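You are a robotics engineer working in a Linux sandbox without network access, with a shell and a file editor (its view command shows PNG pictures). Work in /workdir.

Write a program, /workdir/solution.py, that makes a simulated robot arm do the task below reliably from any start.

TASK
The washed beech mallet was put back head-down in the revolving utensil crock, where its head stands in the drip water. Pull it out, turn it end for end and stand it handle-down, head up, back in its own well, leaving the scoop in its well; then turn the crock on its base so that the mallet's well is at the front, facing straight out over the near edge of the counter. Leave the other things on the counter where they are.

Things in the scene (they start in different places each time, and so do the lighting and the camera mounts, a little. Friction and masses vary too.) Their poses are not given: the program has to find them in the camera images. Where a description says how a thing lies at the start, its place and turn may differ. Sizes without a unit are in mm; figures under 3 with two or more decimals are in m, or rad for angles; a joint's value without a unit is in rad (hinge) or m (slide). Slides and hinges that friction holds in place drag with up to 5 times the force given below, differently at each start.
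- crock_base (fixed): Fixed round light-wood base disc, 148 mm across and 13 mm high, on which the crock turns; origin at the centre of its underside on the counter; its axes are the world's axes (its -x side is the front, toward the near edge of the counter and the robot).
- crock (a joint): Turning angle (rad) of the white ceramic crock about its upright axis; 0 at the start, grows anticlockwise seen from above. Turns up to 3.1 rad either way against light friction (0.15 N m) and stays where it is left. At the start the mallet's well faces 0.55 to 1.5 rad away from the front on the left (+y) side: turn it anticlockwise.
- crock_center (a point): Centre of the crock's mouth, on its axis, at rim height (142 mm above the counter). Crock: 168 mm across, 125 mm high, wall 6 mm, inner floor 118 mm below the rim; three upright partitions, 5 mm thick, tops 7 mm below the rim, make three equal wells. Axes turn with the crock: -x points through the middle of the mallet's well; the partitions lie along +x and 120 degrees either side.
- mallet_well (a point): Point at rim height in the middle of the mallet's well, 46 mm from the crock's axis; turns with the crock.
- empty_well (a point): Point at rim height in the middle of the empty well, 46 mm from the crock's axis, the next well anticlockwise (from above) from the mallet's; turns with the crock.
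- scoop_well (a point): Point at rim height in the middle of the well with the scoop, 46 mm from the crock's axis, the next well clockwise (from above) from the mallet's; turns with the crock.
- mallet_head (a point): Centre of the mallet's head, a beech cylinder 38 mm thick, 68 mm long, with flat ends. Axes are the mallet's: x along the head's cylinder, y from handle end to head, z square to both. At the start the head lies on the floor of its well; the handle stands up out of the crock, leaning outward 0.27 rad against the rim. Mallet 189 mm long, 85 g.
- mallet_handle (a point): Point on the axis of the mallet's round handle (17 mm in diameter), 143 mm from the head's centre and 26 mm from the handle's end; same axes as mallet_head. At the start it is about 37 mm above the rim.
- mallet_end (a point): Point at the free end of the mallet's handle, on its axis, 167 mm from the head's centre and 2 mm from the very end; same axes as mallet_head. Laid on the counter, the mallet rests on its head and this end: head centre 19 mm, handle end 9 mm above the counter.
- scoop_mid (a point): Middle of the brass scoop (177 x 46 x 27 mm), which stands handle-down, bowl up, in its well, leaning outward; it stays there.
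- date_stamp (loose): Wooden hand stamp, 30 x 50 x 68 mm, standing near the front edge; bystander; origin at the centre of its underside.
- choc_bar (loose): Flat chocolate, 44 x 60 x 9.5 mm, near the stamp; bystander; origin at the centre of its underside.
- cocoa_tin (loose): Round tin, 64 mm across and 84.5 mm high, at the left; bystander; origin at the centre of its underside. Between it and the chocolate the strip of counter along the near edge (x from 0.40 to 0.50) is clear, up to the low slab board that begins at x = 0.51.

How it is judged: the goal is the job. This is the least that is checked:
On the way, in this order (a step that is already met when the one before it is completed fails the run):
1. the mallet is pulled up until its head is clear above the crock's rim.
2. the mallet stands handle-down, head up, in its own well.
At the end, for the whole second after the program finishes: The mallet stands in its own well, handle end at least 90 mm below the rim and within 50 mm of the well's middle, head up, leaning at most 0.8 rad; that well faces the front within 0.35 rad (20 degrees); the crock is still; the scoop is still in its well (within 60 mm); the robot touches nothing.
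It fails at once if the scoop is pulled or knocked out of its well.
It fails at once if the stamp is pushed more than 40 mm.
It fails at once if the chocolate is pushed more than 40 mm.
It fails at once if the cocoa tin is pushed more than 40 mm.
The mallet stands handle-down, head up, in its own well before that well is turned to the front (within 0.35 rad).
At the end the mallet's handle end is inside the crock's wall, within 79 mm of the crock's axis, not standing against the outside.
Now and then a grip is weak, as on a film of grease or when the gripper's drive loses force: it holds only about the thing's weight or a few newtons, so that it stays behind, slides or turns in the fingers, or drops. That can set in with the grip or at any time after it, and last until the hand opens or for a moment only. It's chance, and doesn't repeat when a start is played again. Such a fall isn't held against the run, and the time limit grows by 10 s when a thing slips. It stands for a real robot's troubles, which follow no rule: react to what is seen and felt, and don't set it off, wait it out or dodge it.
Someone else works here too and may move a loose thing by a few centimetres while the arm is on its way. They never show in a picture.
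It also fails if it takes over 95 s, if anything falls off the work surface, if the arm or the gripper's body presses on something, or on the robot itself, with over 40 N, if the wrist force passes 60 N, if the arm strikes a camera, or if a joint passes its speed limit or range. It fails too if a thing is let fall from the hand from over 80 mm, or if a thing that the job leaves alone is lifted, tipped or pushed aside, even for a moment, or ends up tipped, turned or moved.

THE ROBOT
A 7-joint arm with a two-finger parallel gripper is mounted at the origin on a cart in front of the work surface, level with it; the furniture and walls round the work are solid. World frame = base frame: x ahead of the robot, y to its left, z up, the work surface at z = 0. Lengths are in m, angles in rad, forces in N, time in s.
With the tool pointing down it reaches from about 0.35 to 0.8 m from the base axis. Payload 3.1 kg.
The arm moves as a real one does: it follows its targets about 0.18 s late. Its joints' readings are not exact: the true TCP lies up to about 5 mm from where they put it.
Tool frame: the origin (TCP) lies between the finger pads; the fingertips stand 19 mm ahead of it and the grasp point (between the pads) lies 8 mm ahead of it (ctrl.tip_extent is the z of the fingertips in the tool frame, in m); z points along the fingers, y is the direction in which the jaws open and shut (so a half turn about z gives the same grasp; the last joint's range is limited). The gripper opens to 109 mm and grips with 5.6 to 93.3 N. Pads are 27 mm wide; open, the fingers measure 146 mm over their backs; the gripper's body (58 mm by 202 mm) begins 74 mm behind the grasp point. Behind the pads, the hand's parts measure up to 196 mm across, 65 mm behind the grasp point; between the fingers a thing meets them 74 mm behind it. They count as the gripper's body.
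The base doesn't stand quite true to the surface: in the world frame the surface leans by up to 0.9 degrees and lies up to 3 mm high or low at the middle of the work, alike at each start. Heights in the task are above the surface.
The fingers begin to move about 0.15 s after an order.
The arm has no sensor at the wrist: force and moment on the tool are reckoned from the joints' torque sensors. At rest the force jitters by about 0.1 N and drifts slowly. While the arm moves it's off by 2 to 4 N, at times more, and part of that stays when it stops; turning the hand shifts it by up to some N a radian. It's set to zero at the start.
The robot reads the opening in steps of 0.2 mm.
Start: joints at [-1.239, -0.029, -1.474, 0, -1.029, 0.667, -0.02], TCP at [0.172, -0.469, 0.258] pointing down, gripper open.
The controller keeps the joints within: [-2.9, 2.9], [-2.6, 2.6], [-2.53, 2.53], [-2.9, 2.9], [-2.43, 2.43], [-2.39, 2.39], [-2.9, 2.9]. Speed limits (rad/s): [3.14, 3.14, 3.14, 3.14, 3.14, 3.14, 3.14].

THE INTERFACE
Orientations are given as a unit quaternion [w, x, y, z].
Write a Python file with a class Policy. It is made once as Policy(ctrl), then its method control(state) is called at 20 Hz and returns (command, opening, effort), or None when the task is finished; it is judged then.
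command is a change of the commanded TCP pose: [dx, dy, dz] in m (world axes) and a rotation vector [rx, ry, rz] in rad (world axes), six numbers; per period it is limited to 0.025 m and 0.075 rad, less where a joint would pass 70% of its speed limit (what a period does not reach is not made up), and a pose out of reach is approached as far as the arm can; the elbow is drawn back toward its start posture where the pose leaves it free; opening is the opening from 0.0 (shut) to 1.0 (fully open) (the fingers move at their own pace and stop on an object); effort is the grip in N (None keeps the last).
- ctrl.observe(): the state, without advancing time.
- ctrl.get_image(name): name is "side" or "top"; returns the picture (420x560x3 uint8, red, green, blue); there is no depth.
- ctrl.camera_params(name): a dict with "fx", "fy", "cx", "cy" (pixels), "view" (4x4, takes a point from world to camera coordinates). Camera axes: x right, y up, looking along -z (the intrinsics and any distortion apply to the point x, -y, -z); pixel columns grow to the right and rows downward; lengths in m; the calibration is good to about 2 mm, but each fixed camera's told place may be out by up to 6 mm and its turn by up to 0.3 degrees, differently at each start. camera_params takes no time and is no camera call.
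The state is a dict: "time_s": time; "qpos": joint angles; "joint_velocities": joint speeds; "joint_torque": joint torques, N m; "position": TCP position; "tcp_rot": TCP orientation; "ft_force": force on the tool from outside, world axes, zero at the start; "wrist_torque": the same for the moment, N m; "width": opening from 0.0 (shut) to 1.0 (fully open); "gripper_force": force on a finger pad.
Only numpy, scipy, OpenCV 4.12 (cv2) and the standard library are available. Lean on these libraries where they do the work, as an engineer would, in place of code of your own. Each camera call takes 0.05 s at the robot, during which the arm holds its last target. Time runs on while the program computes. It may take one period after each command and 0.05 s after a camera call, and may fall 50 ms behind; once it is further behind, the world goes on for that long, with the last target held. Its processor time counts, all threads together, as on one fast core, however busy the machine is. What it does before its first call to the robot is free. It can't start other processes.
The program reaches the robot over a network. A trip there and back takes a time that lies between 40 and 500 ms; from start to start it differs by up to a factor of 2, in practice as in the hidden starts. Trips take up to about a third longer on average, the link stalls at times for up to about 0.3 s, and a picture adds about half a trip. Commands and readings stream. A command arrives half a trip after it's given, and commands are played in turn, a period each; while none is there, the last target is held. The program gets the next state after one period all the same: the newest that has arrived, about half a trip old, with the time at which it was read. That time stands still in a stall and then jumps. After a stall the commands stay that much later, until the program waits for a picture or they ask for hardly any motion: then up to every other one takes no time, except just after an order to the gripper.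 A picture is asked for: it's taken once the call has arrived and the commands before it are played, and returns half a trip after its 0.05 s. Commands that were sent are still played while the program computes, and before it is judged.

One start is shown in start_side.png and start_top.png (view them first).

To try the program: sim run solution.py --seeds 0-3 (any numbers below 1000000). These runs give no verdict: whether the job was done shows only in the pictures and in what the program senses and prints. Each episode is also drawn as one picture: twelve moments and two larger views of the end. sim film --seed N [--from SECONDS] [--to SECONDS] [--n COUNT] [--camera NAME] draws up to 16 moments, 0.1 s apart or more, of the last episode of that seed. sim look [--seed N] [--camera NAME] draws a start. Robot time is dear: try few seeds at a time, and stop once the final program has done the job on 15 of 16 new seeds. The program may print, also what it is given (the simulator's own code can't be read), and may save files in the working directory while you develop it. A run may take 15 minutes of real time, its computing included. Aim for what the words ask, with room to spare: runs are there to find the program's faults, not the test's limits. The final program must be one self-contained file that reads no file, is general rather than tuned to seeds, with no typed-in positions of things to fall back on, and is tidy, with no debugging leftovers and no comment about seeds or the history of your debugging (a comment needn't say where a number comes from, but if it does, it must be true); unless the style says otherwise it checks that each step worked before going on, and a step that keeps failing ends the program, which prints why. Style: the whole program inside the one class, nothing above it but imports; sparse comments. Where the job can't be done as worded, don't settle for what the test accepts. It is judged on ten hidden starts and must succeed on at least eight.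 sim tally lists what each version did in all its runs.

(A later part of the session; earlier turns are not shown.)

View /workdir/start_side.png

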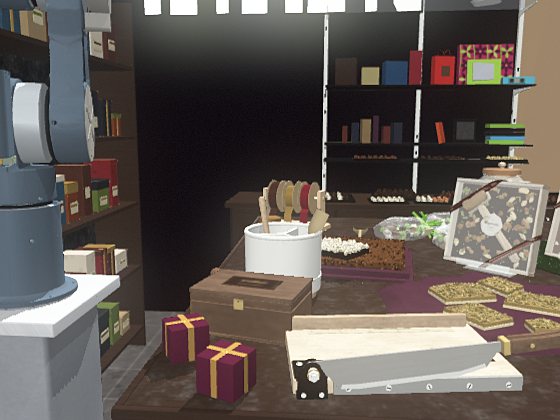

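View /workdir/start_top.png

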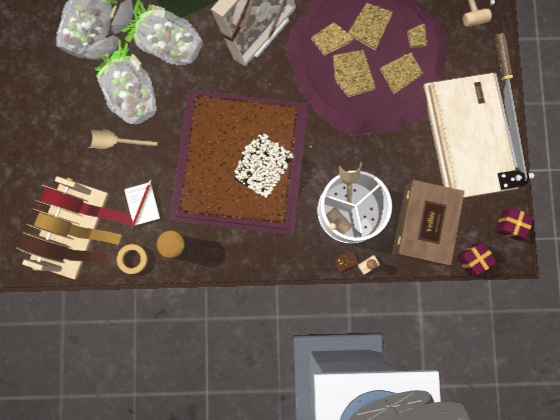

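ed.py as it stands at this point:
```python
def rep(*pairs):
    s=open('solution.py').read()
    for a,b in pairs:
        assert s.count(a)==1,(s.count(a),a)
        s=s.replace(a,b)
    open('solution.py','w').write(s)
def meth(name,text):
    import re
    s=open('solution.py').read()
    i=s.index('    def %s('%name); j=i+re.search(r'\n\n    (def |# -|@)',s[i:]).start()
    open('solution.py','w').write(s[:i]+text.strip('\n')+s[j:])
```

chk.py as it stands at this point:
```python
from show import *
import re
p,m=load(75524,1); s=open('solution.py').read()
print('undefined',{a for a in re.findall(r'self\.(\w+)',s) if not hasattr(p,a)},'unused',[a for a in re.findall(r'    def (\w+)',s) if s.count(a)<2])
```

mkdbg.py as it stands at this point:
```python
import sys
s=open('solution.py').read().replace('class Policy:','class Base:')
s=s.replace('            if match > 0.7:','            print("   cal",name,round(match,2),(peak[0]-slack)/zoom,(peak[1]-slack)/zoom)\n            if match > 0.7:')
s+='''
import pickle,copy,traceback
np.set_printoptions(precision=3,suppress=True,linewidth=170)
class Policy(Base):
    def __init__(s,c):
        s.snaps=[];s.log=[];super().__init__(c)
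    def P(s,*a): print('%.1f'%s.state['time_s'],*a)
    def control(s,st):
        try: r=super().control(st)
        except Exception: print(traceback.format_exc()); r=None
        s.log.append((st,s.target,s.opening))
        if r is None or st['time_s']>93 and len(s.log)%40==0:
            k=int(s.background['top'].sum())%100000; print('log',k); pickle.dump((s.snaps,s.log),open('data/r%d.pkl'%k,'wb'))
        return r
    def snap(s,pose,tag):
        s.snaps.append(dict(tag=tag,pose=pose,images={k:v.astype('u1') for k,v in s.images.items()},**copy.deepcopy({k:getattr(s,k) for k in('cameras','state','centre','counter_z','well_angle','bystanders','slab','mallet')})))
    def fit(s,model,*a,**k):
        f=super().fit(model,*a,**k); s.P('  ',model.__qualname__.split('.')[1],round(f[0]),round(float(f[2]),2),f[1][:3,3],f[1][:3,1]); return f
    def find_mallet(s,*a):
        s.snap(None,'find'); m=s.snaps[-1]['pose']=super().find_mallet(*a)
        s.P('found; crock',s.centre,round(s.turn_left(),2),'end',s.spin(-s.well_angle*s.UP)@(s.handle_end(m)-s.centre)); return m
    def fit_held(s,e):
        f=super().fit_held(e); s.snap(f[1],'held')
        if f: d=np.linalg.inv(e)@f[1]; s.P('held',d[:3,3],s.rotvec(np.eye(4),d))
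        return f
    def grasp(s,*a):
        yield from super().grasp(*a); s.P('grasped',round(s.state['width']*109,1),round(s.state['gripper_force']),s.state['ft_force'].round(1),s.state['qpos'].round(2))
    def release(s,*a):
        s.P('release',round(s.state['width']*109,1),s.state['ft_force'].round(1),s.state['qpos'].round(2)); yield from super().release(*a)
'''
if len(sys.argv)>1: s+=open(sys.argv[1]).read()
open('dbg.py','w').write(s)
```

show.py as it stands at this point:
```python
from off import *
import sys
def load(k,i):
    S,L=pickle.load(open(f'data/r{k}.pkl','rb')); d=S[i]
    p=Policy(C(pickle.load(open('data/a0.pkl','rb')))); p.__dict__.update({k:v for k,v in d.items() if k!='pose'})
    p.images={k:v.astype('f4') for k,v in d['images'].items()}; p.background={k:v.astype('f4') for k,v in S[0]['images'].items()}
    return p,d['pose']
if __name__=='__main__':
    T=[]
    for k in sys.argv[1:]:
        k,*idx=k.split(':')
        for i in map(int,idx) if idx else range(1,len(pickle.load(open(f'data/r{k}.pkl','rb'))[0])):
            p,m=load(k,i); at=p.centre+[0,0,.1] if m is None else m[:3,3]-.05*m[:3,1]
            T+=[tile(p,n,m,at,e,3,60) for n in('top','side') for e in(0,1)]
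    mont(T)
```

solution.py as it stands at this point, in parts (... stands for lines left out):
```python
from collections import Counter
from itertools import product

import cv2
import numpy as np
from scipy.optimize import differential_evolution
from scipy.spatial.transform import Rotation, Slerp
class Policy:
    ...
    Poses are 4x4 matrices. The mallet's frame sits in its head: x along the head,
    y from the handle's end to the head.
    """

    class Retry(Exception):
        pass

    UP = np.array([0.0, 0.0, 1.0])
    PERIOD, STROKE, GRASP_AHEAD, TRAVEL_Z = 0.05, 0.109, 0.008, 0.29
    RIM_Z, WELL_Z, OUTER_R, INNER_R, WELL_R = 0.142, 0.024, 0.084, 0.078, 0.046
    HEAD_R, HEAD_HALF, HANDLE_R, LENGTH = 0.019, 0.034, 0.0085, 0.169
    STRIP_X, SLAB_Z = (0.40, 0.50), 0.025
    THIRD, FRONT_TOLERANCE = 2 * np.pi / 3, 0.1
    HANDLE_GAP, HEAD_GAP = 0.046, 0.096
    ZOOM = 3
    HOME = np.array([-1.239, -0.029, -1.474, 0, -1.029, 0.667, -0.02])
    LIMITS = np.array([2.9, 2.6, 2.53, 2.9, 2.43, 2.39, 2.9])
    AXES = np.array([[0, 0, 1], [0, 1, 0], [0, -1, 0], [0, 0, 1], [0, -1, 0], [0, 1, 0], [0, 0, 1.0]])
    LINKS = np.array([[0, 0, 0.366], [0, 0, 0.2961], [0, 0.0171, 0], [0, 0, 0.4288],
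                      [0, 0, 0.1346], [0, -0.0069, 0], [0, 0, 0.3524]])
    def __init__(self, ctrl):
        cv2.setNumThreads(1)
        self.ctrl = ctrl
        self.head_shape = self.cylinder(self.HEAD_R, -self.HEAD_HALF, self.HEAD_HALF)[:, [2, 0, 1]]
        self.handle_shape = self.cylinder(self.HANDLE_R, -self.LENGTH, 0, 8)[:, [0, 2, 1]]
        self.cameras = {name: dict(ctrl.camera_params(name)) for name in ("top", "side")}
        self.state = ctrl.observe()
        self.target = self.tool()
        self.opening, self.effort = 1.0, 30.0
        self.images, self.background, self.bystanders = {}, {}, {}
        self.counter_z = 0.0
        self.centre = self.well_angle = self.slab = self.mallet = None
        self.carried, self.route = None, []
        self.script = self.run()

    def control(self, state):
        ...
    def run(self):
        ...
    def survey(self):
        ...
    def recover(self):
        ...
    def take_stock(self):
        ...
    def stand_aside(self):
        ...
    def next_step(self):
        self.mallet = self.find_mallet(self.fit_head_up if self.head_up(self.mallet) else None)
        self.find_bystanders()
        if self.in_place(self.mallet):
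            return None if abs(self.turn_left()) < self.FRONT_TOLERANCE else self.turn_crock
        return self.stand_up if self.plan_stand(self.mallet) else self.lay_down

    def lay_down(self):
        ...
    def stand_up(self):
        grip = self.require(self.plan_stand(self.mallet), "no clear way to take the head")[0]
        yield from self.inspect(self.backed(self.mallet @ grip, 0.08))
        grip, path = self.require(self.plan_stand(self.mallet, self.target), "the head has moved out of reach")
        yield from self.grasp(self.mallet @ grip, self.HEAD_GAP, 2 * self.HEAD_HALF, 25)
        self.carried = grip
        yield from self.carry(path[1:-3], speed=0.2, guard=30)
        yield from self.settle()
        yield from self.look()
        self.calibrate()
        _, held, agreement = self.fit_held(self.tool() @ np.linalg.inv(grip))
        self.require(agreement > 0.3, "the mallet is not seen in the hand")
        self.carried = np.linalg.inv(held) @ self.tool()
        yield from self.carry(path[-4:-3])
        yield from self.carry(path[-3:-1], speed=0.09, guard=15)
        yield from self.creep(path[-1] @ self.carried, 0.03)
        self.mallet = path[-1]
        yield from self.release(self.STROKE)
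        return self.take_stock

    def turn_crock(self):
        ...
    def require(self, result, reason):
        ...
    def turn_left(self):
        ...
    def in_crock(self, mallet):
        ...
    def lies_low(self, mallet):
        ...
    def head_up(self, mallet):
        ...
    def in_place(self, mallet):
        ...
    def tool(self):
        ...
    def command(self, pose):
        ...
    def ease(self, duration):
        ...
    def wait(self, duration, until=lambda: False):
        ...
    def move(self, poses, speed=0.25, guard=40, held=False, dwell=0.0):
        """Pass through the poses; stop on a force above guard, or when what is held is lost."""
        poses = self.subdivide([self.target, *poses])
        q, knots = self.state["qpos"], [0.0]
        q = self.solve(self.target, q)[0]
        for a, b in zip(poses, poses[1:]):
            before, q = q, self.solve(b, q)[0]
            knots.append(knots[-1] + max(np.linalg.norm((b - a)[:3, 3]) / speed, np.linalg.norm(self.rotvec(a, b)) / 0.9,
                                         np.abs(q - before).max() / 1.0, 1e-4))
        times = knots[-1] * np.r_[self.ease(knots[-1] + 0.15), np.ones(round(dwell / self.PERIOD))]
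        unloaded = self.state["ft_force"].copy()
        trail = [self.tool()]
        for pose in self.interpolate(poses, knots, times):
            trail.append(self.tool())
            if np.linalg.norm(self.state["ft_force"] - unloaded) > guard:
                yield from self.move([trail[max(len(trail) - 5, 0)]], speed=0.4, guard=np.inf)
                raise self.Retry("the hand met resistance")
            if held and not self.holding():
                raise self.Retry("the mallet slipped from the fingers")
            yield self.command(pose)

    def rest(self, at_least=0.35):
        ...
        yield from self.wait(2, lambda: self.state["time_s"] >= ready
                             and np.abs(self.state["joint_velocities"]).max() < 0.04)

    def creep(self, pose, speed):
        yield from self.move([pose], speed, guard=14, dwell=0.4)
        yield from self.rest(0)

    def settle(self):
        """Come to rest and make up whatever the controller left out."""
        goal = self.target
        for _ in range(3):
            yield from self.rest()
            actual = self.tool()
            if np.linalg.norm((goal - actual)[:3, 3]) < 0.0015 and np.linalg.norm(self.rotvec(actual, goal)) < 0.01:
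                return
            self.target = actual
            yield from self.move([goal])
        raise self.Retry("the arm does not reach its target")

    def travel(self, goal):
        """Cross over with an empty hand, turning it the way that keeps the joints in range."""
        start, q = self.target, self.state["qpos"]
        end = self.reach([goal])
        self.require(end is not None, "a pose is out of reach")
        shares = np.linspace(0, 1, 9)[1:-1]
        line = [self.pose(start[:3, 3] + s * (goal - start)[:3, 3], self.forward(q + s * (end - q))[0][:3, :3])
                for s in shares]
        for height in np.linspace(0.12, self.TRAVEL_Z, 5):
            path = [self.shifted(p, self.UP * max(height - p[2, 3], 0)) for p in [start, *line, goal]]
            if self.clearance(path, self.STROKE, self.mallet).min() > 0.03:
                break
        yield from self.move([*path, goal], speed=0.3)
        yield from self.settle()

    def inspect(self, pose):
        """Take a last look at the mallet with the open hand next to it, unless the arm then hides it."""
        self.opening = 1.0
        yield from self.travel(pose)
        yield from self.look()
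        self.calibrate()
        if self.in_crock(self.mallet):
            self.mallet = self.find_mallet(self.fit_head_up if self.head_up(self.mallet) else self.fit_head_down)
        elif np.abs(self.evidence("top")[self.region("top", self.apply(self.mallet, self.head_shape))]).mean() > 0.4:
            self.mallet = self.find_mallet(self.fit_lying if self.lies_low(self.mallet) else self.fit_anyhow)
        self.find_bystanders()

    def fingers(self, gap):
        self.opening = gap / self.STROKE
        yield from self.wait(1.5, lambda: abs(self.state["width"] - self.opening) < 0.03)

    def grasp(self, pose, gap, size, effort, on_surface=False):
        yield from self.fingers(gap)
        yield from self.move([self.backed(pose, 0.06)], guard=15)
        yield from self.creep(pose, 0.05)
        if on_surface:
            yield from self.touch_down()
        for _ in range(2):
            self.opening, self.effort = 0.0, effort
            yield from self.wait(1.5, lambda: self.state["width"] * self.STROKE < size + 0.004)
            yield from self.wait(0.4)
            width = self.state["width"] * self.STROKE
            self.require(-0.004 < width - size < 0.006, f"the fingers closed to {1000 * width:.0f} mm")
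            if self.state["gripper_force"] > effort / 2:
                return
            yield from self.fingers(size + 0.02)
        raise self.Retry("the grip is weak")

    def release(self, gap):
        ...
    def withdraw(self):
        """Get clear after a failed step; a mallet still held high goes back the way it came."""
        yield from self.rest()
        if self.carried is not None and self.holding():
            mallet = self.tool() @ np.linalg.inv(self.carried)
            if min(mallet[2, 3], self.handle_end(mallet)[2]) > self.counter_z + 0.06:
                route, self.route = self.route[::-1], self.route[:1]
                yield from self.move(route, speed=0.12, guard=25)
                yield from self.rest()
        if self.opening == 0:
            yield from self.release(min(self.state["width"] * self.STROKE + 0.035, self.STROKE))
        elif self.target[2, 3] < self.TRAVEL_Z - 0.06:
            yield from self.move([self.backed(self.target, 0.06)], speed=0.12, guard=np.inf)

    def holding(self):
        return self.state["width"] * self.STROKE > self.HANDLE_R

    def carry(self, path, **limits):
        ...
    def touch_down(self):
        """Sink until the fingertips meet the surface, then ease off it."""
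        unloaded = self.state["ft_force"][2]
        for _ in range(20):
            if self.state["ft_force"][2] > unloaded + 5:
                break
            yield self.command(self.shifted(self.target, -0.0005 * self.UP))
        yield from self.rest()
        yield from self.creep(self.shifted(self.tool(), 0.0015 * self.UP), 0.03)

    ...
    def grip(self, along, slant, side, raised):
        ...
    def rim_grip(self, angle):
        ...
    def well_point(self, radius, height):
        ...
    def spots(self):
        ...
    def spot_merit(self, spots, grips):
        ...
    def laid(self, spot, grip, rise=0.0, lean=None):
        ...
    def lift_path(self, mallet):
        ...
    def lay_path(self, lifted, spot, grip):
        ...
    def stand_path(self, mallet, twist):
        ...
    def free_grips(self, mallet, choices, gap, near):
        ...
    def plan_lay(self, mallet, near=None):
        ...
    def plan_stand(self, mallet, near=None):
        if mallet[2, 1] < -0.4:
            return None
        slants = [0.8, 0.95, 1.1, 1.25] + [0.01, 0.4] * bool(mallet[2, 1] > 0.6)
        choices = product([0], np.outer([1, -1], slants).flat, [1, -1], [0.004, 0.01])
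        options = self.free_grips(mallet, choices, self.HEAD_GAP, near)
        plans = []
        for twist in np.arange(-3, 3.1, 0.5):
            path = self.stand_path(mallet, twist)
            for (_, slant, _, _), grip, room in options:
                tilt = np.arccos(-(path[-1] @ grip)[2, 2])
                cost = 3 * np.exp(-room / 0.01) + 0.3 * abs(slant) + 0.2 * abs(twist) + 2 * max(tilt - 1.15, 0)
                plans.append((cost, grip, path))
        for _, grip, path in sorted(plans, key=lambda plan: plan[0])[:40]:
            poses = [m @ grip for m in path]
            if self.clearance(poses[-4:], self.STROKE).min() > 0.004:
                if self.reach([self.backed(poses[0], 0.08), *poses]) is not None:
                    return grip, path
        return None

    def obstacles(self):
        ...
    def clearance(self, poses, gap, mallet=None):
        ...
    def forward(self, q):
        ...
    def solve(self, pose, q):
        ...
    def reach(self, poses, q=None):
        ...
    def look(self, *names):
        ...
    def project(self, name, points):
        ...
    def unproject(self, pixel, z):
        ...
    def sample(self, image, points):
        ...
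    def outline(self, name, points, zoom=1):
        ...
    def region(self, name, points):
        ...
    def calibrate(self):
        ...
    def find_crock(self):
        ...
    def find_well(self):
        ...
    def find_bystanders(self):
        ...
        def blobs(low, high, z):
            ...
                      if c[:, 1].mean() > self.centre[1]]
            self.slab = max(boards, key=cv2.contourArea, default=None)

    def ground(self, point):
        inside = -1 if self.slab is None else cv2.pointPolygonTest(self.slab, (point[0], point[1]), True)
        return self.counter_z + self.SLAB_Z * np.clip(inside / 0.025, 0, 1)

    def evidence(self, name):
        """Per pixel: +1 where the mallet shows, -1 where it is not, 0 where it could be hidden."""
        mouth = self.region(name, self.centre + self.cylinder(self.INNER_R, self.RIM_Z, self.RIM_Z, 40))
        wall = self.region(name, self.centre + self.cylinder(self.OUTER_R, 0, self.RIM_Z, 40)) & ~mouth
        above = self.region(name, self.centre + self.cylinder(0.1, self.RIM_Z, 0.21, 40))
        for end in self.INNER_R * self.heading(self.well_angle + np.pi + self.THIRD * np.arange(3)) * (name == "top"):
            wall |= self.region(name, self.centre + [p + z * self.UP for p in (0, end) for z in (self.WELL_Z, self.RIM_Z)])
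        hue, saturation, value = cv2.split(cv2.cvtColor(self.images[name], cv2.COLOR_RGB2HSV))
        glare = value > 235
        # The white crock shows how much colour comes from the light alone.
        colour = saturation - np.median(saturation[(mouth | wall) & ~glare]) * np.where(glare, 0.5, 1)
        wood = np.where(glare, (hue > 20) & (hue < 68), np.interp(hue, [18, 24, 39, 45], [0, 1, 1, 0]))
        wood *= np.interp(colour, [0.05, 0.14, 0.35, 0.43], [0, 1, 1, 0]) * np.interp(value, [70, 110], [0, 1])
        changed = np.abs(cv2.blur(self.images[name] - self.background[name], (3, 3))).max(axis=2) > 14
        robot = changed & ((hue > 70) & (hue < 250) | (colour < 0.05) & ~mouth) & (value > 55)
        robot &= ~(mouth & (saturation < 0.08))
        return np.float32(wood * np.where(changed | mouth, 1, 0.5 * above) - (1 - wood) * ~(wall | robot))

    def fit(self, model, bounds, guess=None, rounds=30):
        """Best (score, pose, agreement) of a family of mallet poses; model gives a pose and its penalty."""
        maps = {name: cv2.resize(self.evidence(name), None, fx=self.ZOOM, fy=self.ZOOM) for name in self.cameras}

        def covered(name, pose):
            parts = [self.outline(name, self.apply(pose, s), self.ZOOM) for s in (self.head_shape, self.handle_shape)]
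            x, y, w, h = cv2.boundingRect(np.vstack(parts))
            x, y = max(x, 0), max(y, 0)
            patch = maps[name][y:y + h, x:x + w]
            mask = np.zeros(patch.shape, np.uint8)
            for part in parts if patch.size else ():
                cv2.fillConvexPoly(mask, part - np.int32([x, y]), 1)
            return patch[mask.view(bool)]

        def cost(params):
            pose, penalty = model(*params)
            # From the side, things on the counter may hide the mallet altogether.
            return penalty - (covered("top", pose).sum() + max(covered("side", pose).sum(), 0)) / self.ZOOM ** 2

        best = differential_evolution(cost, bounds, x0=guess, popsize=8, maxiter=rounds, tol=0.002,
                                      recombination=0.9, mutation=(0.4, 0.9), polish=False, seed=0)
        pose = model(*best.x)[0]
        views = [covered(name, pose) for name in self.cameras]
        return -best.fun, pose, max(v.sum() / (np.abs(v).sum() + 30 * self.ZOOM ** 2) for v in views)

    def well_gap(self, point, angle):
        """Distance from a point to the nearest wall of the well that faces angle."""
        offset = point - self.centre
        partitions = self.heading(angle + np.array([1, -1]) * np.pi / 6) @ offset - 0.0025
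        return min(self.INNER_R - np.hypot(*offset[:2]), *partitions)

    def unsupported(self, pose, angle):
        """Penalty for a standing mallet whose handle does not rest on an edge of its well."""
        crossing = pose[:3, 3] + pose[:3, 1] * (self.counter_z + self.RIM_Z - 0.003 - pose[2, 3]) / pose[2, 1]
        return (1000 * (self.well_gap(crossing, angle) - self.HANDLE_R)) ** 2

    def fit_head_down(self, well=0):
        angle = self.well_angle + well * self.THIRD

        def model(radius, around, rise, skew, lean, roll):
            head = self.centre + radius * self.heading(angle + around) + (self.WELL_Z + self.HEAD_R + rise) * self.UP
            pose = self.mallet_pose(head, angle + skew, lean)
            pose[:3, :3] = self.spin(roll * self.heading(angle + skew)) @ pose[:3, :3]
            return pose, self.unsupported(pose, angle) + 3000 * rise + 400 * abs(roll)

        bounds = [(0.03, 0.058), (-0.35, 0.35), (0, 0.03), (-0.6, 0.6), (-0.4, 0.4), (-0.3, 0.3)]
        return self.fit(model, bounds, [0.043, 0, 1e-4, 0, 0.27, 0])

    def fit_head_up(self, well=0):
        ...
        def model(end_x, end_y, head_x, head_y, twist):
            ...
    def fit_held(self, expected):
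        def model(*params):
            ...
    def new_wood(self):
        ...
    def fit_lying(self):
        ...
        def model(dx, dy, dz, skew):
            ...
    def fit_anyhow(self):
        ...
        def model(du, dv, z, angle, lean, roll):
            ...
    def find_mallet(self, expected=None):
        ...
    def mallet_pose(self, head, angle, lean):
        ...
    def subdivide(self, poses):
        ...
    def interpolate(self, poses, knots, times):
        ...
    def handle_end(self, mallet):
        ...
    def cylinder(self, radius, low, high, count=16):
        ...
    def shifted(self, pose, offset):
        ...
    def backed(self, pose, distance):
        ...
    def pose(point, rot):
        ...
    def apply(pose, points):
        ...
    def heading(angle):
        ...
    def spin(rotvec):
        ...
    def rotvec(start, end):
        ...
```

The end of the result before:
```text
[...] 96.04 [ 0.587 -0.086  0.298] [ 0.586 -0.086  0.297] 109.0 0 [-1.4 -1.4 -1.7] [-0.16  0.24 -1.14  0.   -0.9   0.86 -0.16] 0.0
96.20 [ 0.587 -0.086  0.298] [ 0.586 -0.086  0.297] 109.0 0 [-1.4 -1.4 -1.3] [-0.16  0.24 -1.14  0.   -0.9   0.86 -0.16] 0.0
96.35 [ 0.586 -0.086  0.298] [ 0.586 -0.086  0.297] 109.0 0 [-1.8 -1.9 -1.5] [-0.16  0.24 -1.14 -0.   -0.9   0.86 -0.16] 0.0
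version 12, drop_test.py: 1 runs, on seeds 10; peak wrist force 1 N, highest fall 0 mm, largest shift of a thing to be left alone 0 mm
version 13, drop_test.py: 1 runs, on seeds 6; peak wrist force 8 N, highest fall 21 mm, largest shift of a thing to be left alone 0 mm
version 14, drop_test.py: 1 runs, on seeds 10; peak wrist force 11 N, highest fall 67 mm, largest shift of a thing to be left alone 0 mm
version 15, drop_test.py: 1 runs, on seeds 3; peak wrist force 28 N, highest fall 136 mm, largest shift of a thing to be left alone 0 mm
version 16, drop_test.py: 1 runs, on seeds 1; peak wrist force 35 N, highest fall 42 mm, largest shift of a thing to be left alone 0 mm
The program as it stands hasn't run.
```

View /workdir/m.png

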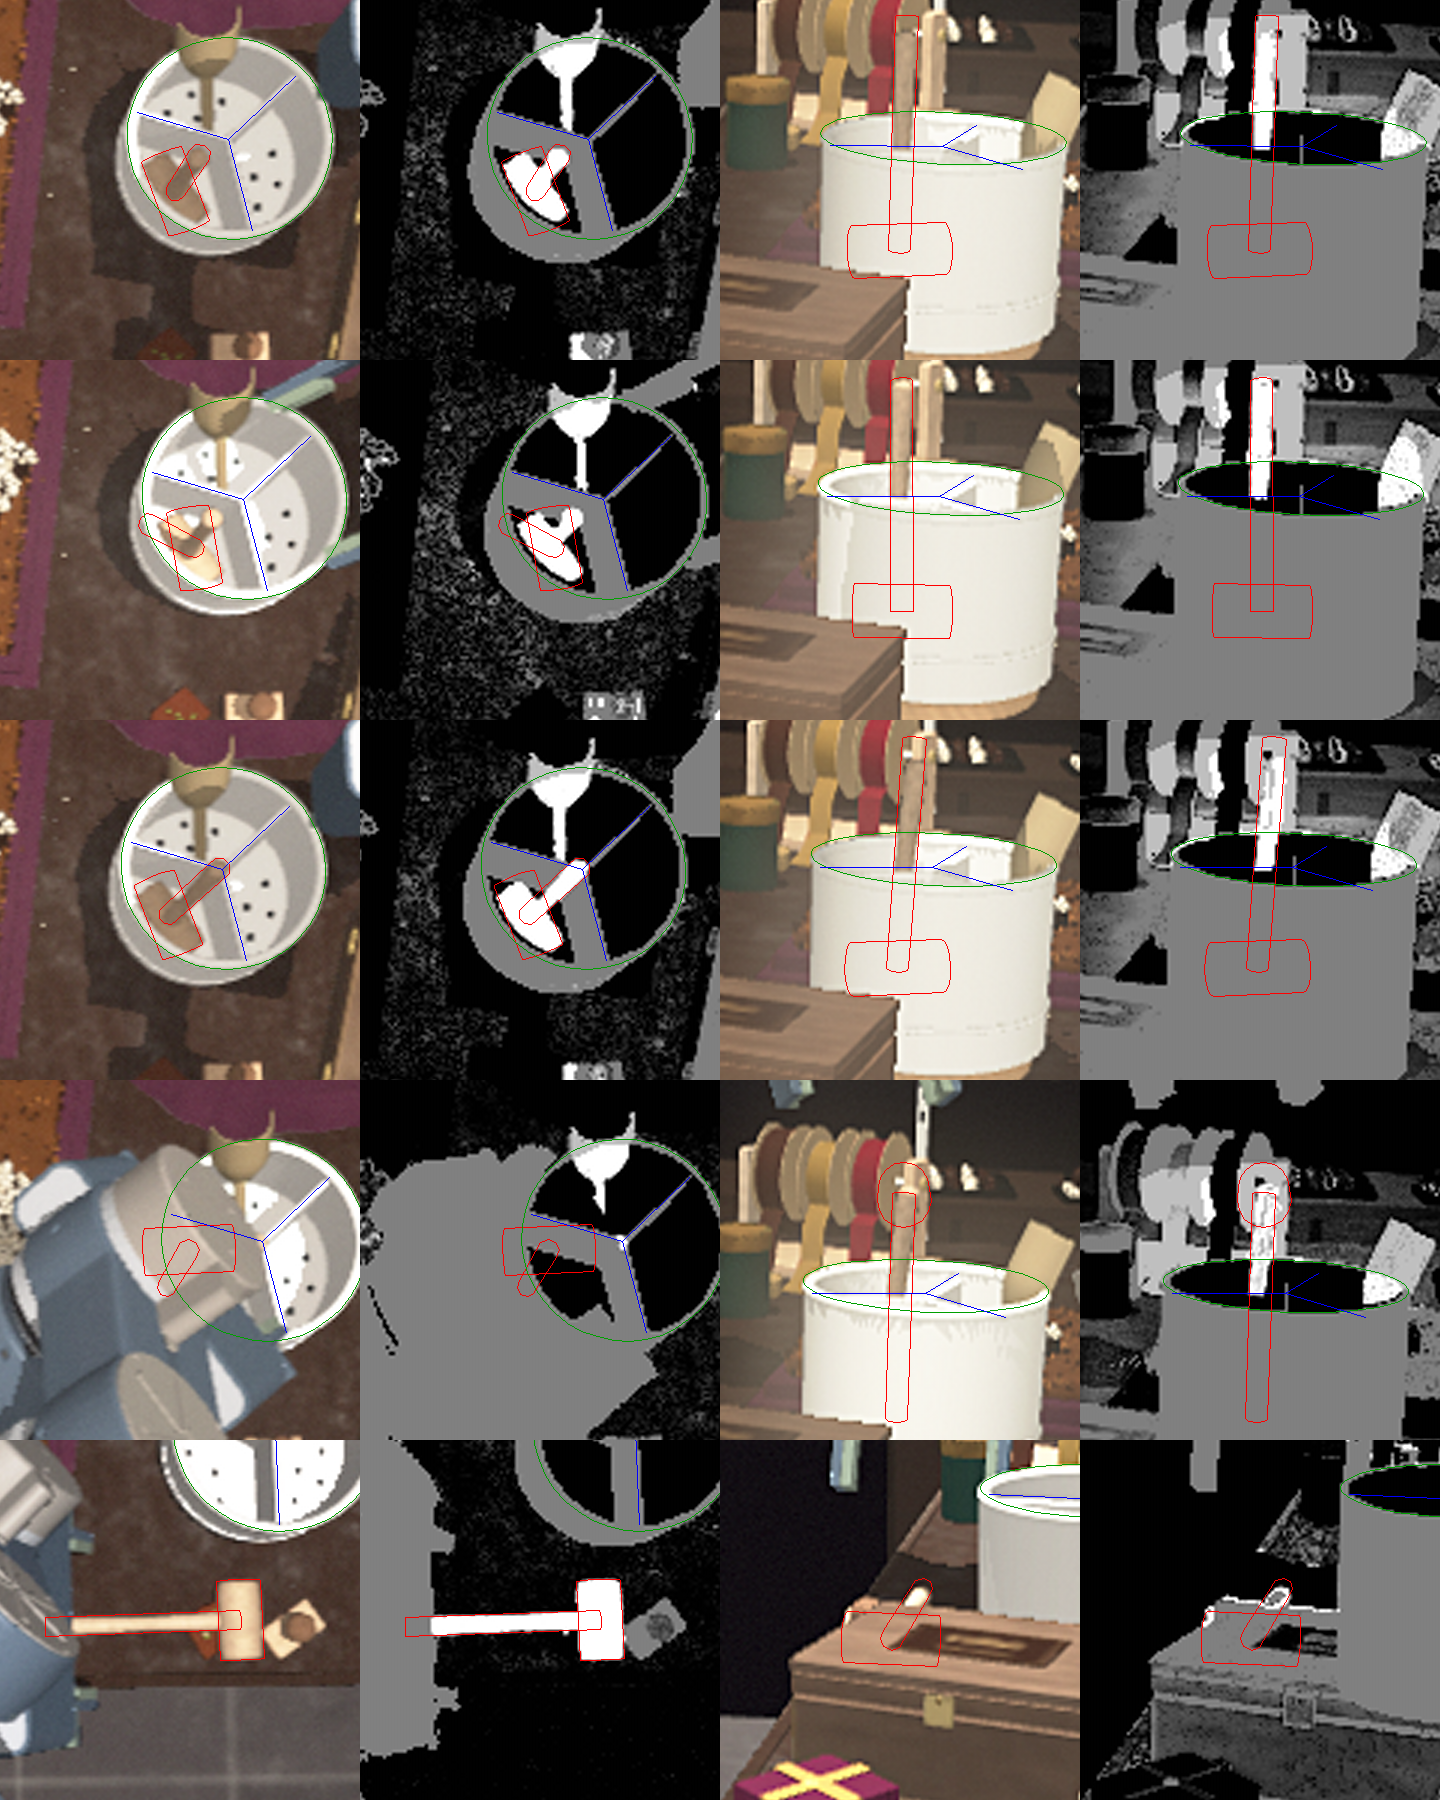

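```bash
cd /workdir; python3 - <<'E'
from ed import *
meth('settle','''
    def settle(self):
        """Come to rest at the target, making up whatever the controller left out."""
        goal = self.target

        def there():
            actual = self.tool()
            return (np.linalg.norm((goal - actual)[:3, 3]) < 0.0015 and np.linalg.norm(self.rotvec(actual, goal)) < 0.01
                    and np.abs(self.state["joint_velocities"]).max() < 0.05)

        for _ in range(3):
            yield from self.wait(1.6, there)
            if there():
                return
            self.target = self.tool()
            yield from self.move([goal], speed=0.05, guard=20)
        raise self.Retry("the arm does not reach its target")
''')
meth('inspect','''
    def inspect(self, pose):
        """Take a last look at the mallet with the open hand next to it, unless the arm then hides it."""
        self.opening = 1.0
        yield from self.travel(pose)
        yield from self.look()
        uncorrected = self.centre
        self.calibrate()
        self.mallet = self.shifted(self.mallet, self.centre - uncorrected)
        if np.abs(self.evidence("top")[self.region("top", self.apply(self.mallet, self.head_shape))]).mean() > 0.35:
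            if self.in_crock(self.mallet):
                self.mallet = self.find_mallet(self.fit_head_down, self.fit_head_up)
            else:
                self.mallet = self.find_mallet(self.fit_lying if self.lies_low(self.mallet) else self.fit_anyhow)
        self.find_bystanders()
''')
meth('find_mallet','''
    def find_mallet(self, *likely):
        """Try the likely ways for the mallet to be, and all the others if none of those matches."""
        fits = [fit() for fit in likely]
        if not fits or max(fits, key=lambda f: f.score).agreement[0] < 0.6:
            fits += [fit(well) for fit in (self.fit_head_down, self.fit_head_up) for well in (0, 1)]
            fits += [self.fit_lying(), self.fit_anyhow()]
        best = max(fits, key=lambda f: f.score)
        self.require(best.agreement[0] > 0.4, "the mallet is not seen")
        return best.pose
''')
meth('evidence','''
    def evidence(self, name):
        """Per pixel: +1 where the mallet shows, -1 where it is not, 0 where it could be hidden."""
        mouth = self.region(name, self.centre + self.cylinder(self.INNER_R, self.RIM_Z, self.RIM_Z, 40))
        wall = self.region(name, self.centre + self.cylinder(self.OUTER_R, 0, self.RIM_Z, 40)) & ~mouth
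        above = self.region(name, self.centre + self.cylinder(0.1, self.RIM_Z, 0.21, 40))
        hue, saturation, value = cv2.split(cv2.cvtColor(self.images[name], cv2.COLOR_RGB2HSV))
        glare = value > 235
        # The white crock shows how much colour comes from the light alone.
        colour = saturation - min(np.median(saturation[(mouth | wall) & ~glare]), 0.16) * np.where(glare, 0.5, 1)
        wood = np.where(glare, (hue > 20) & (hue < 68), np.interp(hue, [18, 24, 39, 45], [0, 1, 1, 0]))
        wood *= np.interp(colour, [0.05, 0.14, 0.35, 0.43], [0, 1, 1, 0]) * np.interp(value, [70, 110], [0, 1])
        changed = np.abs(cv2.blur(self.images[name] - self.background[name], (3, 3))).max(axis=2) > 14
        robot = changed & ((hue > 70) & (hue < 250) | (colour < 0.05) & ~mouth) & (value > 55)
        robot &= ~(mouth & (saturation < 0.08))
        weight = np.where(changed | mouth, 1, 0.5 * above)
        if name == "top":
            for end in self.INNER_R * self.heading(self.well_angle + np.pi + self.THIRD * np.arange(3)):
                corners = [p + z * self.UP for p in (0, end) for z in (self.WELL_Z, self.RIM_Z)]
                wall |= self.region(name, self.centre + corners)
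        # Wood much broader than the head is something else.
        broad = cv2.morphologyEx(cv2.medianBlur(np.uint8(wood > 0.5), 5), cv2.MORPH_CLOSE, np.ones((25, 25)))
        broad = cv2.morphologyEx(broad, cv2.MORPH_OPEN, cv2.getStructuringElement(cv2.MORPH_ELLIPSE, (41, 41)))
        weight[(cv2.dilate(broad, np.ones((9, 9))) > 0) & ~above] = 0
        return np.float32(wood * weight - (1 - wood) * ~(wall | robot))
''')
rep(("from collections import Counter","from collections import Counter, namedtuple"),
("    UP = np.array",'    Fit = namedtuple("Fit", "score pose agreement")\n\n    UP = np.array'),
("return -best.fun, pose, max(v.sum() / (np.abs(v).sum() + 30 * self.ZOOM ** 2) for v in views)","return self.Fit(-best.fun, pose, [v.sum() / (np.abs(v).sum() + 30 * self.ZOOM ** 2) for v in views])"),
("Best (score, pose, agreement) of a family of mallet poses; model gives a pose and its penalty.","Match the mallet's outline in both pictures; model turns parameters into a pose and a penalty."),
("agreement > 0.3","max(agreement) > 0.3"),
("self.find_mallet(self.fit_head_up if self.head_up(self.mallet) else None)","self.find_mallet(self.fit_head_up, self.fit_head_down)"),
("self.unsupported(pose, angle) + 3000 * rise + 400 * abs(roll)","min(self.unsupported(pose, angle), 20) + 3000 * rise + 400 * abs(roll)"),
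("        return self.fit(model, bounds, [0.043, 0, 1e-4, 0, 0.27, 0])","""        leaning, wedged_upright = [0.043, 0, 1e-4, 0, 0.27, 0], [0.051, 0, 1e-4, 0, 0, 0]
        return max((self.fit(model, bounds, guess) for guess in (leaning, wedged_upright)), key=lambda f: f.score)"""),
("self.target = self.tool()\n        self.opening, self.effort = 1.0, 30.0","self.target = self.forward(self.HOME)[0]\n        self.opening, self.effort, self.gripped_width = 1.0, 30.0, 0.0"),
("""        return self.state["width"] * self.STROKE > self.HANDLE_R""","""        return self.state["width"] * self.STROKE > self.gripped_width - 0.005"""),
("""            if self.state["gripper_force"] > effort / 2:
""","""            if self.state["gripper_force"] > effort / 2:
                self.gripped_width = size
"""),
("""            if np.linalg.norm(self.state["ft_force"] - unloaded) > guard:
                yield from self.move([trail[max(len(trail) - 5, 0)]], speed=0.4, guard=np.inf)
                raise self.Retry("the hand met resistance")
            if held and not self.holding():
                raise self.Retry("the mallet slipped from the fingers")
""","""            lost = held and not self.holding()
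            if lost or np.linalg.norm(self.state["ft_force"] - unloaded) > guard:
                yield from self.move([trail[max(len(trail) - 4, 0)]], speed=0.4, guard=np.inf)
                raise self.Retry("the mallet slipped from the fingers" if lost else "the hand met resistance")
"""),
("""        yield from self.rest()
        yield from self.creep(self.shifted(self.tool(), 0.0015 * self.UP), 0.03)""","""        yield from self.move([self.shifted(self.tool(), 0.002 * self.UP)], guard=np.inf, dwell=0.2)"""),
("for _ in range(20):\n            if self.state[\"ft_force\"][2]","for _ in range(35):\n            if self.state[\"ft_force\"][2]"),("-0.0005 * self.UP","-0.0004 * self.UP"),
("""                plans.append((cost, grip, path))""","""                plans.append((cost - 0.01 * (mallet @ grip)[:3, 1] @ self.target[:3, 1], grip, path))"""),
)
E
sed -i 's/round(float(f\[2\]),2)/np.round(f[2],2)/' mkdbg.py; python3 chk.py; cat > reg.py <<'E'
from show import *
import sys,glob
from multiprocessing import Pool
def one(a):
    k,i=a; p,m=load(k,i)
    if p.tag!='find': return ''
    vis=np.abs(p.evidence("top")[p.region("top", p.apply(m if m is not None else p.mallet, p.head_shape))]).mean()
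    F={}
    for n in('head_down','head_up','lying'):
        try: F[n]=getattr(p,'fit_'+n)()
        except p.Retry: pass
    b=max(F,key=lambda n:F[n].score); f=F[b]
    return f"{k}:{i} vis {vis:.2f} {b} "+' '.join(f'{x.score:.0f}/{x.agreement[0]:.2f}' for x in F.values())+f" {f.pose[:3,3]} end {p.spin(-p.well_angle*p.UP)@(p.handle_end(f.pose)-p.centre)} dend {np.linalg.norm(p.handle_end(f.pose)-p.handle_end(m)) if m is not None else -1:.3f}\n"
J=[(k,i) for k in sys.argv[1:] for i in range(1,len(pickle.load(open(f'data/r{k}.pkl','rb'))[0]))]
print(''.join(Pool(4).map(one,J)))
E
OMP_NUM_THREADS=1 python3 reg.py d44696 d27740 d99968 75524 76876 69600 32144 87840 16896
```

```text
undefined set() unused ['__init__']
d44696:1 vis 0.82 lying 358/0.73 322/0.62 802/0.96 [ 0.466 -0.107  0.025] end [-0.113  0.125  0.008] dend 0.309
d44696:2 vis 0.75 head_down 431/0.72 321/0.44 230/0.46 [0.621 0.073 0.051] end [ 0.046 -0.004  0.214] dend 0.005
d44696:3 vis 0.75 head_down 428/0.66 375/0.60 357/0.30 [0.622 0.074 0.047] end [ 0.046 -0.004  0.212] dend 0.051
d44696:4 vis 0.77 head_down 493/0.74 203/0.67 245/0.44 [0.624 0.072 0.047] end [ 0.021 -0.001  0.21 ] dend 0.011
d44696:5 vis 0.74 head_down 500/0.77 197/0.66 226/0.40 [0.625 0.071 0.047] end [0.023 0.001 0.211] dend 0.007
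d44696:6 vis 0.70 head_down 507/0.80 204/0.74 249/0.52 [0.625 0.072 0.047] end [0.023 0.001 0.211] dend 0.009
d44696:7 vis 0.25 head_up -28/-0.85 79/-0.81 -15/-0.04 [0.635 0.105 0.2  ] end [ 0.061 -0.032  0.024] dend 0.000
d44696:8 vis 0.48 head_down 502/0.79 216/0.79 257/0.53 [0.624 0.072 0.051] end [0.021 0.    0.21 ] dend 0.186
d44696:9 vis 0.64 head_down 573/0.77 253/0.78 287/0.51 [0.606 0.039 0.051] end [0.018 0.    0.209] dend 0.191
d27740:1 vis 0.69 lying 382/0.86 314/0.70 538/0.53 [0.781 0.706 0.025] end [ 0.275 -0.459  0.008] dend 0.536
d27740:2 vis 0.96 lying -140/-0.82 -119/-0.77 677/0.90 [0.445 0.142 0.022] end [ 0.362 -0.083  0.008] dend 0.003
d27740:4 vis 0.92 head_up 603/0.90 1113/0.88 303/0.32 [0.604 0.07  0.183] end [0.014 0.001 0.024] dend 0.000
d27740:5 vis 0.96 head_up 421/0.62 900/0.82 244/0.33 [0.578 0.019 0.182] end [0.016 0.002 0.024] dend 0.002
d99968:1 vis 0.87 head_down 596/0.82 433/0.69 268/0.24 [0.563 0.075 0.048] end [ 0.088 -0.001  0.206] dend 0.001
d99968:2 vis 0.96 lying -211/-0.86 -118/-0.78 756/0.92 [0.44  0.252 0.019] end [ 0.412 -0.053  0.004] dend 0.001
d99968:3 vis 0.96 lying -219/-0.88 -167/-0.60 682/0.91 [0.437 0.055 0.024] end [0.237 0.038 0.009] dend 0.000
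d99968:4 vis 0.95 lying -206/-0.87 -164/-0.83 627/0.91 [0.438 0.053 0.024] end [0.237 0.04  0.009] dend 0.000
d99968:5 vis 0.95 lying -207/-0.87 -160/-0.82 684/0.92 [0.438 0.053 0.024] end [0.237 0.04  0.009] dend 0.000
d99968:6 vis 0.95 lying -198/-0.87 -160/-0.83 616/0.90 [0.439 0.052 0.024] end [0.235 0.039 0.008] dend 0.000
d99968:7 vis 0.97 lying -209/-0.87 -168/-0.61 941/0.93 [0.441 0.301 0.018] end [ 0.447 -0.092  0.003] dend 0.001
d99968:9 vis 0.94 head_up 56/0.18 783/0.82 478/0.79 [0.502 0.046 0.169] end [ 0.026 -0.024  0.024] dend 0.000
75524:1 vis 0.73 head_down 270/0.60 236/0.37 172/0.37 [0.635 0.102 0.047] end [ 0.089 -0.004  0.205] dend 0.001
75524:2 vis 0.84 lying -170/-0.85 -141/-0.81 444/0.77 [0.491 0.205 0.023] end [ 0.324 -0.028  0.014] dend 0.003
75524:3 vis 0.85 lying -169/-0.85 -125/-0.79 494/0.82 [0.492 0.203 0.023] end [ 0.324 -0.028  0.015] dend 0.003
75524:5 vis 0.81 head_up 319/0.57 791/0.83 216/0.40 [0.619 0.144 0.182] end [0.017 0.003 0.024] dend 0.001
75524:6 vis 0.88 head_up 497/0.73 851/0.84 341/0.77 [0.568 0.071 0.181] end [0.017 0.006 0.024] dend 0.001
76876:1 vis 0.72 head_down 320/0.79 214/0.77 288/0.56 [0.614 0.105 0.046] end [0.09  0.003 0.206] dend 0.001
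76876:2 vis 0.92 lying -175/-0.85 -157/-0.81 647/0.92 [0.444 0.183 0.023] end [ 0.314 -0.002  0.009] dend 0.006
76876:4 vis 0.89 head_up 402/0.68 947/0.81 355/0.56 [0.608 0.15  0.179] end [ 0.015 -0.001  0.024] dend 0.001
76876:5 vis 0.94 head_up 451/0.57 766/0.78 407/0.58 [0.55  0.079 0.181] end [0.017 0.002 0.024] dend 0.001
69600:1 vis 0.91 head_down 338/0.74 258/0.63 312/0.52 [0.628 0.126 0.046] end [ 0.089 -0.003  0.205] dend 0.002
69600:2 vis 0.95 lying -211/-0.87 -169/-0.50 678/0.90 [0.443 0.204 0.021] end [0.296 0.099 0.009] dend 0.006
69600:4 vis 0.93 head_up 228/0.40 771/0.84 365/0.72 [0.618 0.171 0.181] end [ 0.016 -0.003  0.024] dend 0.001
69600:5 vis 0.95 head_up 410/0.56 799/0.87 452/0.63 [0.545 0.088 0.182] end [0.017 0.002 0.024] dend 0.001
32144:1 vis 0.91 head_down 532/0.77 250/0.63 491/0.14 [0.549 0.096 0.046] end [0.089 0.001 0.205] dend 0.000
32144:2 vis 0.94 lying -209/-0.87 -159/-0.82 672/0.91 [0.443 0.254 0.023] end [0.375 0.085 0.009] dend 0.000
32144:4 vis 0.91 head_up 426/0.58 968/0.87 318/0.48 [0.545 0.145 0.183] end [ 0.023 -0.001  0.024] dend 0.000
32144:5 vis 0.94 head_up 294/0.27 980/0.82 495/0.67 [0.468 0.052 0.184] end [0.024 0.003 0.024] dend 0.002
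87840:1 vis 0.75 head_down 321/0.72 272/0.55 179/0.40 [0.595 0.1   0.047] end [0.09  0.001 0.205] dend 0.001
87840:2 vis 0.89 lying -211/-0.87 -144/-0.77 624/0.91 [0.44  0.189 0.02 ] end [ 0.285 -0.115  0.008] dend 0.000
87840:3 vis 0.94 lying -211/-0.87 -145/-0.79 665/0.91 [0.441 0.188 0.021] end [ 0.286 -0.114  0.009] dend 0.002
87840:4 vis 0.89 lying -208/-0.87 -169/-0.80 625/0.91 [0.439 0.188 0.021] end [ 0.286 -0.115  0.008] dend 0.001
87840:6 vis 0.96 head_up 476/0.76 937/0.80 315/0.52 [0.559 0.125 0.185] end [ 0.031 -0.005  0.024] dend 0.005
87840:7 vis 0.94 head_up 263/0.23 945/0.84 311/0.45 [0.541 0.05  0.183] end [0.025 0.008 0.024] dend 0.001
16896:1 vis 0.77 lying 342/0.77 212/0.66 624/0.94 [ 0.466 -0.103  0.026] end [-0.101  0.152  0.009] dend 0.314
16896:2 vis 0.94 lying -162/-0.84 -116/-0.74 650/0.90 [0.441 0.14  0.024] end [ 0.311 -0.074  0.009] dend 0.005
16896:4 vis 0.89 head_up 519/0.92 1010/0.90 331/0.59 [0.591 0.11  0.184] end [0.017 0.007 0.024] dend 0.000
16896:5 vis 0.96 head_up 487/0.70 888/0.86 327/0.78 [0.568 0.054 0.185] end [0.018 0.01  0.024] dend 0.001
```

```bash
cd /workdir; python3 - <<'E'
from ed import *
s=open('solution.py').read(); i=s.index("        # Wood much broader"); j=s.index("        return np.float32(wood * weight")
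open('solution.py','w').write(s[:i]+s[j:])
meth('new_wood','''
    def change(self, name):
        """Difference from the first picture, allowing for the camera's exposure."""
        image, first = self.images[name], self.background[name]
        gain = np.median((image[::4, ::4] + 1) / (first[::4, ::4] + 1))
        return cv2.blur(image - np.minimum(first * gain, 255), (3, 3))

    def new_wood(self):
        """The largest patch of beech no thicker than the head that has appeared within reach, from above."""
        crock = self.region("top", self.centre + self.cylinder(self.OUTER_R, 0, self.RIM_Z))
        near = self.region("top", self.cylinder(0.85, 0, 0, 40))
        mask = np.uint8((self.evidence("top") > 0.6) & ((self.change("top").max(axis=2) > 14) | crock) & near)
        mask = cv2.morphologyEx(mask, cv2.MORPH_CLOSE, np.ones((3, 3)))
        _, labels, stats, _ = cv2.connectedComponentsWithStats(mask)
        areas = stats[:, cv2.CC_STAT_AREA].astype(float)
        areas[np.unique(labels[cv2.distanceTransform(mask, cv2.DIST_L2, 5) > 13])] = 1
        areas[0] = 0
        self.require(areas.max() > 0, "the mallet is not seen")
        return np.uint8(labels == areas.argmax())
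''')
meth('fit','''
    def fit(self, model, bounds, guess=None, rounds=30):
        """Match the mallet's outline in both pictures; model turns parameters into a pose and a penalty."""
        maps = {name: cv2.resize(self.evidence(name), None, fx=self.ZOOM, fy=self.ZOOM) for name in self.cameras}

        def covered(name, pose, halo=0):
            parts = [self.outline(name, self.apply(pose, s), self.ZOOM) for s in (self.head_shape, self.handle_shape)]
            x, y, w, h = cv2.boundingRect(np.vstack(parts))
            x, y = max(x - halo, 0), max(y - halo, 0)
            patch = maps[name][y:y + h + 2 * halo, x:x + w + 2 * halo]
            if not patch.size:
                return np.zeros(1)
            mask = np.zeros(patch.shape, np.uint8)
            for part in parts:
                cv2.fillConvexPoly(mask, part - np.int32([x, y]), 1)
            if halo:
                mask = cv2.dilate(mask, np.ones((2 * halo + 1, 2 * halo + 1))) - mask
            return patch[mask.view(bool)]

        def cost(params):
            pose, penalty = model(*params)
            # From the side, things on the counter may hide the mallet altogether.
            return penalty - (covered("top", pose).sum() + max(covered("side", pose).sum(), 0)) / self.ZOOM ** 2

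        best = differential_evolution(cost, bounds, x0=guess, popsize=8, maxiter=rounds, tol=0.002,
                                      recombination=0.9, mutation=(0.4, 0.9), polish=False, seed=0)
        pose = model(*best.x)[0]
        views = [covered(name, pose) for name in self.cameras]
        # An outline with more wood all round it belongs to something bigger.
        around = covered("top", pose, 5 * self.ZOOM)
        apart = 1 - np.sum(around > 0.6) / max(around.size, 1)
        agreement = [apart * v.sum() / (np.abs(v).sum() + 30 * self.ZOOM ** 2) for v in views]
        return self.Fit(-best.fun * apart ** 2, pose, agreement)
''')
rep(("np.abs(cv2.blur(self.images[name] - self.background[name], (3, 3))).max","np.abs(self.change(name)).max"),
(".agreement[0] < 0.6",".agreement[0] < 0.55"),("best.agreement[0] > 0.4","best.agreement[0] > 0.35"))
E
python3 chk.py; OMP_NUM_THREADS=1 python3 reg.py d44696 d27740 d99968 75524 76876 69600 16896
```

```text
undefined set() unused ['__init__']
d44696:1 vis 0.82 head_down 356/0.73 320/0.61 254/0.48 [0.623 0.068 0.049] end [0.089 0.002 0.205] dend 0.001
d44696:2 vis 0.75 head_down 434/0.71 262/0.39 182/0.41 [0.621 0.074 0.05 ] end [ 0.046 -0.003  0.213] dend 0.006
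d44696:3 vis 0.75 head_down 431/0.66 311/0.54 175/0.33 [0.623 0.074 0.047] end [ 0.048 -0.004  0.212] dend 0.049
d44696:4 vis 0.77 head_down 476/0.72 161/0.60 188/0.38 [0.63  0.068 0.048] end [0.023 0.    0.212] dend 0.009
d44696:5 vis 0.74 head_down 483/0.75 158/0.59 172/0.35 [0.624 0.072 0.047] end [0.021 0.001 0.21 ] dend 0.007
d44696:6 vis 0.70 head_down 500/0.77 174/0.68 184/0.44 [0.624 0.071 0.047] end [0.021 0.001 0.21 ] dend 0.009
d44696:7 vis 0.25 head_up -28/-0.85 79/-0.81 -14/-0.04 [0.635 0.105 0.2  ] end [ 0.061 -0.032  0.024] dend 0.000
d44696:8 vis 0.48 head_down 499/0.75 184/0.72 190/0.45 [0.624 0.072 0.051] end [0.018 0.001 0.21 ] dend 0.186
d44696:9 vis 0.64 head_down 584/0.78 217/0.73 142/0.31 [0.606 0.038 0.051] end [0.018 0.001 0.21 ] dend 0.191
d27740:1 vis 0.68 head_down 378/0.86 306/0.70 242/0.52 [0.633 0.038 0.05 ] end [0.089 0.001 0.206] dend 0.001
d27740:2 vis 0.96 lying -140/-0.82 -119/-0.77 931/0.89 [0.445 0.141 0.019] end [ 0.362 -0.083  0.005] dend 0.000
d27740:4 vis 0.92 head_up 464/0.79 1111/0.88 253/0.54 [0.604 0.07  0.183] end [0.014 0.001 0.024] dend 0.000
d27740:5 vis 0.96 head_up 268/0.48 1049/0.82 211/0.39 [0.579 0.02  0.183] end [0.017 0.003 0.024] dend 0.001
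d99968:1 vis 0.87 head_down 418/0.83 270/0.71 290/0.55 [0.563 0.075 0.048] end [ 0.088 -0.001  0.206] dend 0.000
d99968:2 vis 0.96 lying -211/-0.86 -118/-0.78 946/0.91 [0.439 0.252 0.019] end [ 0.412 -0.053  0.004] dend 0.000
d99968:3 vis 0.96 lying -219/-0.88 -158/-0.58 679/0.91 [0.437 0.054 0.024] end [0.237 0.039 0.009] dend 0.000
d99968:4 vis 0.95 lying -206/-0.87 -164/-0.83 626/0.91 [0.438 0.053 0.024] end [0.237 0.04  0.009] dend 0.000
d99968:5 vis 0.95 lying -207/-0.87 -160/-0.82 677/0.91 [0.438 0.053 0.026] end [0.237 0.04  0.011] dend 0.002
d99968:6 vis 0.95 lying -198/-0.87 -160/-0.83 614/0.90 [0.438 0.053 0.024] end [0.236 0.039 0.009] dend 0.001
d99968:7 vis 0.97 lying -209/-0.87 -158/-0.59 956/0.92 [0.442 0.301 0.018] end [ 0.447 -0.091  0.003] dend 0.000
d99968:9 vis 0.94 head_up 35/0.12 780/0.83 356/0.68 [0.502 0.046 0.169] end [ 0.027 -0.024  0.024] dend 0.000
75524:1 vis 0.73 head_down 270/0.60 222/0.36 158/0.36 [0.635 0.102 0.047] end [ 0.089 -0.004  0.205] dend 0.001
75524:2 vis 0.84 lying -170/-0.85 -141/-0.81 705/0.77 [0.492 0.205 0.02 ] end [ 0.325 -0.028  0.01 ] dend 0.001
75524:3 vis 0.85 lying -166/-0.84 -125/-0.79 767/0.81 [0.493 0.202 0.021] end [ 0.324 -0.027  0.012] dend 0.001
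75524:5 vis 0.81 head_up 193/0.44 781/0.83 149/0.33 [0.619 0.144 0.182] end [0.018 0.001 0.024] dend 0.001
75524:6 vis 0.88 head_up 327/0.59 935/0.82 240/0.44 [0.568 0.07  0.181] end [0.016 0.005 0.024] dend 0.000
76876:1 vis 0.72 head_down 320/0.78 202/0.75 260/0.53 [0.614 0.105 0.046] end [0.089 0.004 0.206] dend 0.000
76876:2 vis 0.92 lying -175/-0.85 -157/-0.81 999/0.92 [0.445 0.183 0.017] end [ 0.314 -0.003  0.003] dend 0.001
76876:4 vis 0.89 head_up 276/0.55 929/0.80 262/0.48 [0.608 0.15  0.179] end [ 0.014 -0.002  0.024] dend 0.001
76876:5 vis 0.94 head_up 260/0.44 756/0.78 345/0.69 [0.55  0.079 0.18 ] end [0.015 0.001 0.024] dend 0.003
69600:1 vis 0.91 head_down 338/0.74 252/0.63 262/0.48 [0.628 0.126 0.046] end [ 0.089 -0.003  0.205] dend 0.002
69600:2 vis 0.95 lying -211/-0.87 -150/-0.47 1073/0.91 [0.444 0.204 0.015] end [0.296 0.098 0.003] dend 0.000
69600:4 vis 0.94 head_up 115/0.33 758/0.84 294/0.64 [0.619 0.171 0.181] end [ 0.016 -0.003  0.024] dend 0.001
69600:5 vis 0.95 head_up 210/0.42 790/0.86 353/0.56 [0.545 0.087 0.181] end [0.016 0.002 0.024] dend 0.000
16896:1 vis 0.77 head_down 342/0.77 212/0.66 228/0.52 [0.623 0.076 0.05 ] end [ 0.089 -0.     0.205] dend 0.001
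16896:2 vis 0.94 lying -162/-0.84 -116/-0.74 875/0.90 [0.441 0.14  0.019] end [ 0.311 -0.073  0.004] dend 0.000
16896:4 vis 0.90 head_up 391/0.79 1000/0.90 222/0.48 [0.591 0.11  0.184] end [0.017 0.008 0.024] dend 0.000
16896:5 vis 0.96 head_up 298/0.54 1001/0.86 260/0.70 [0.568 0.055 0.185] end [0.018 0.01  0.024] dend 0.002
```

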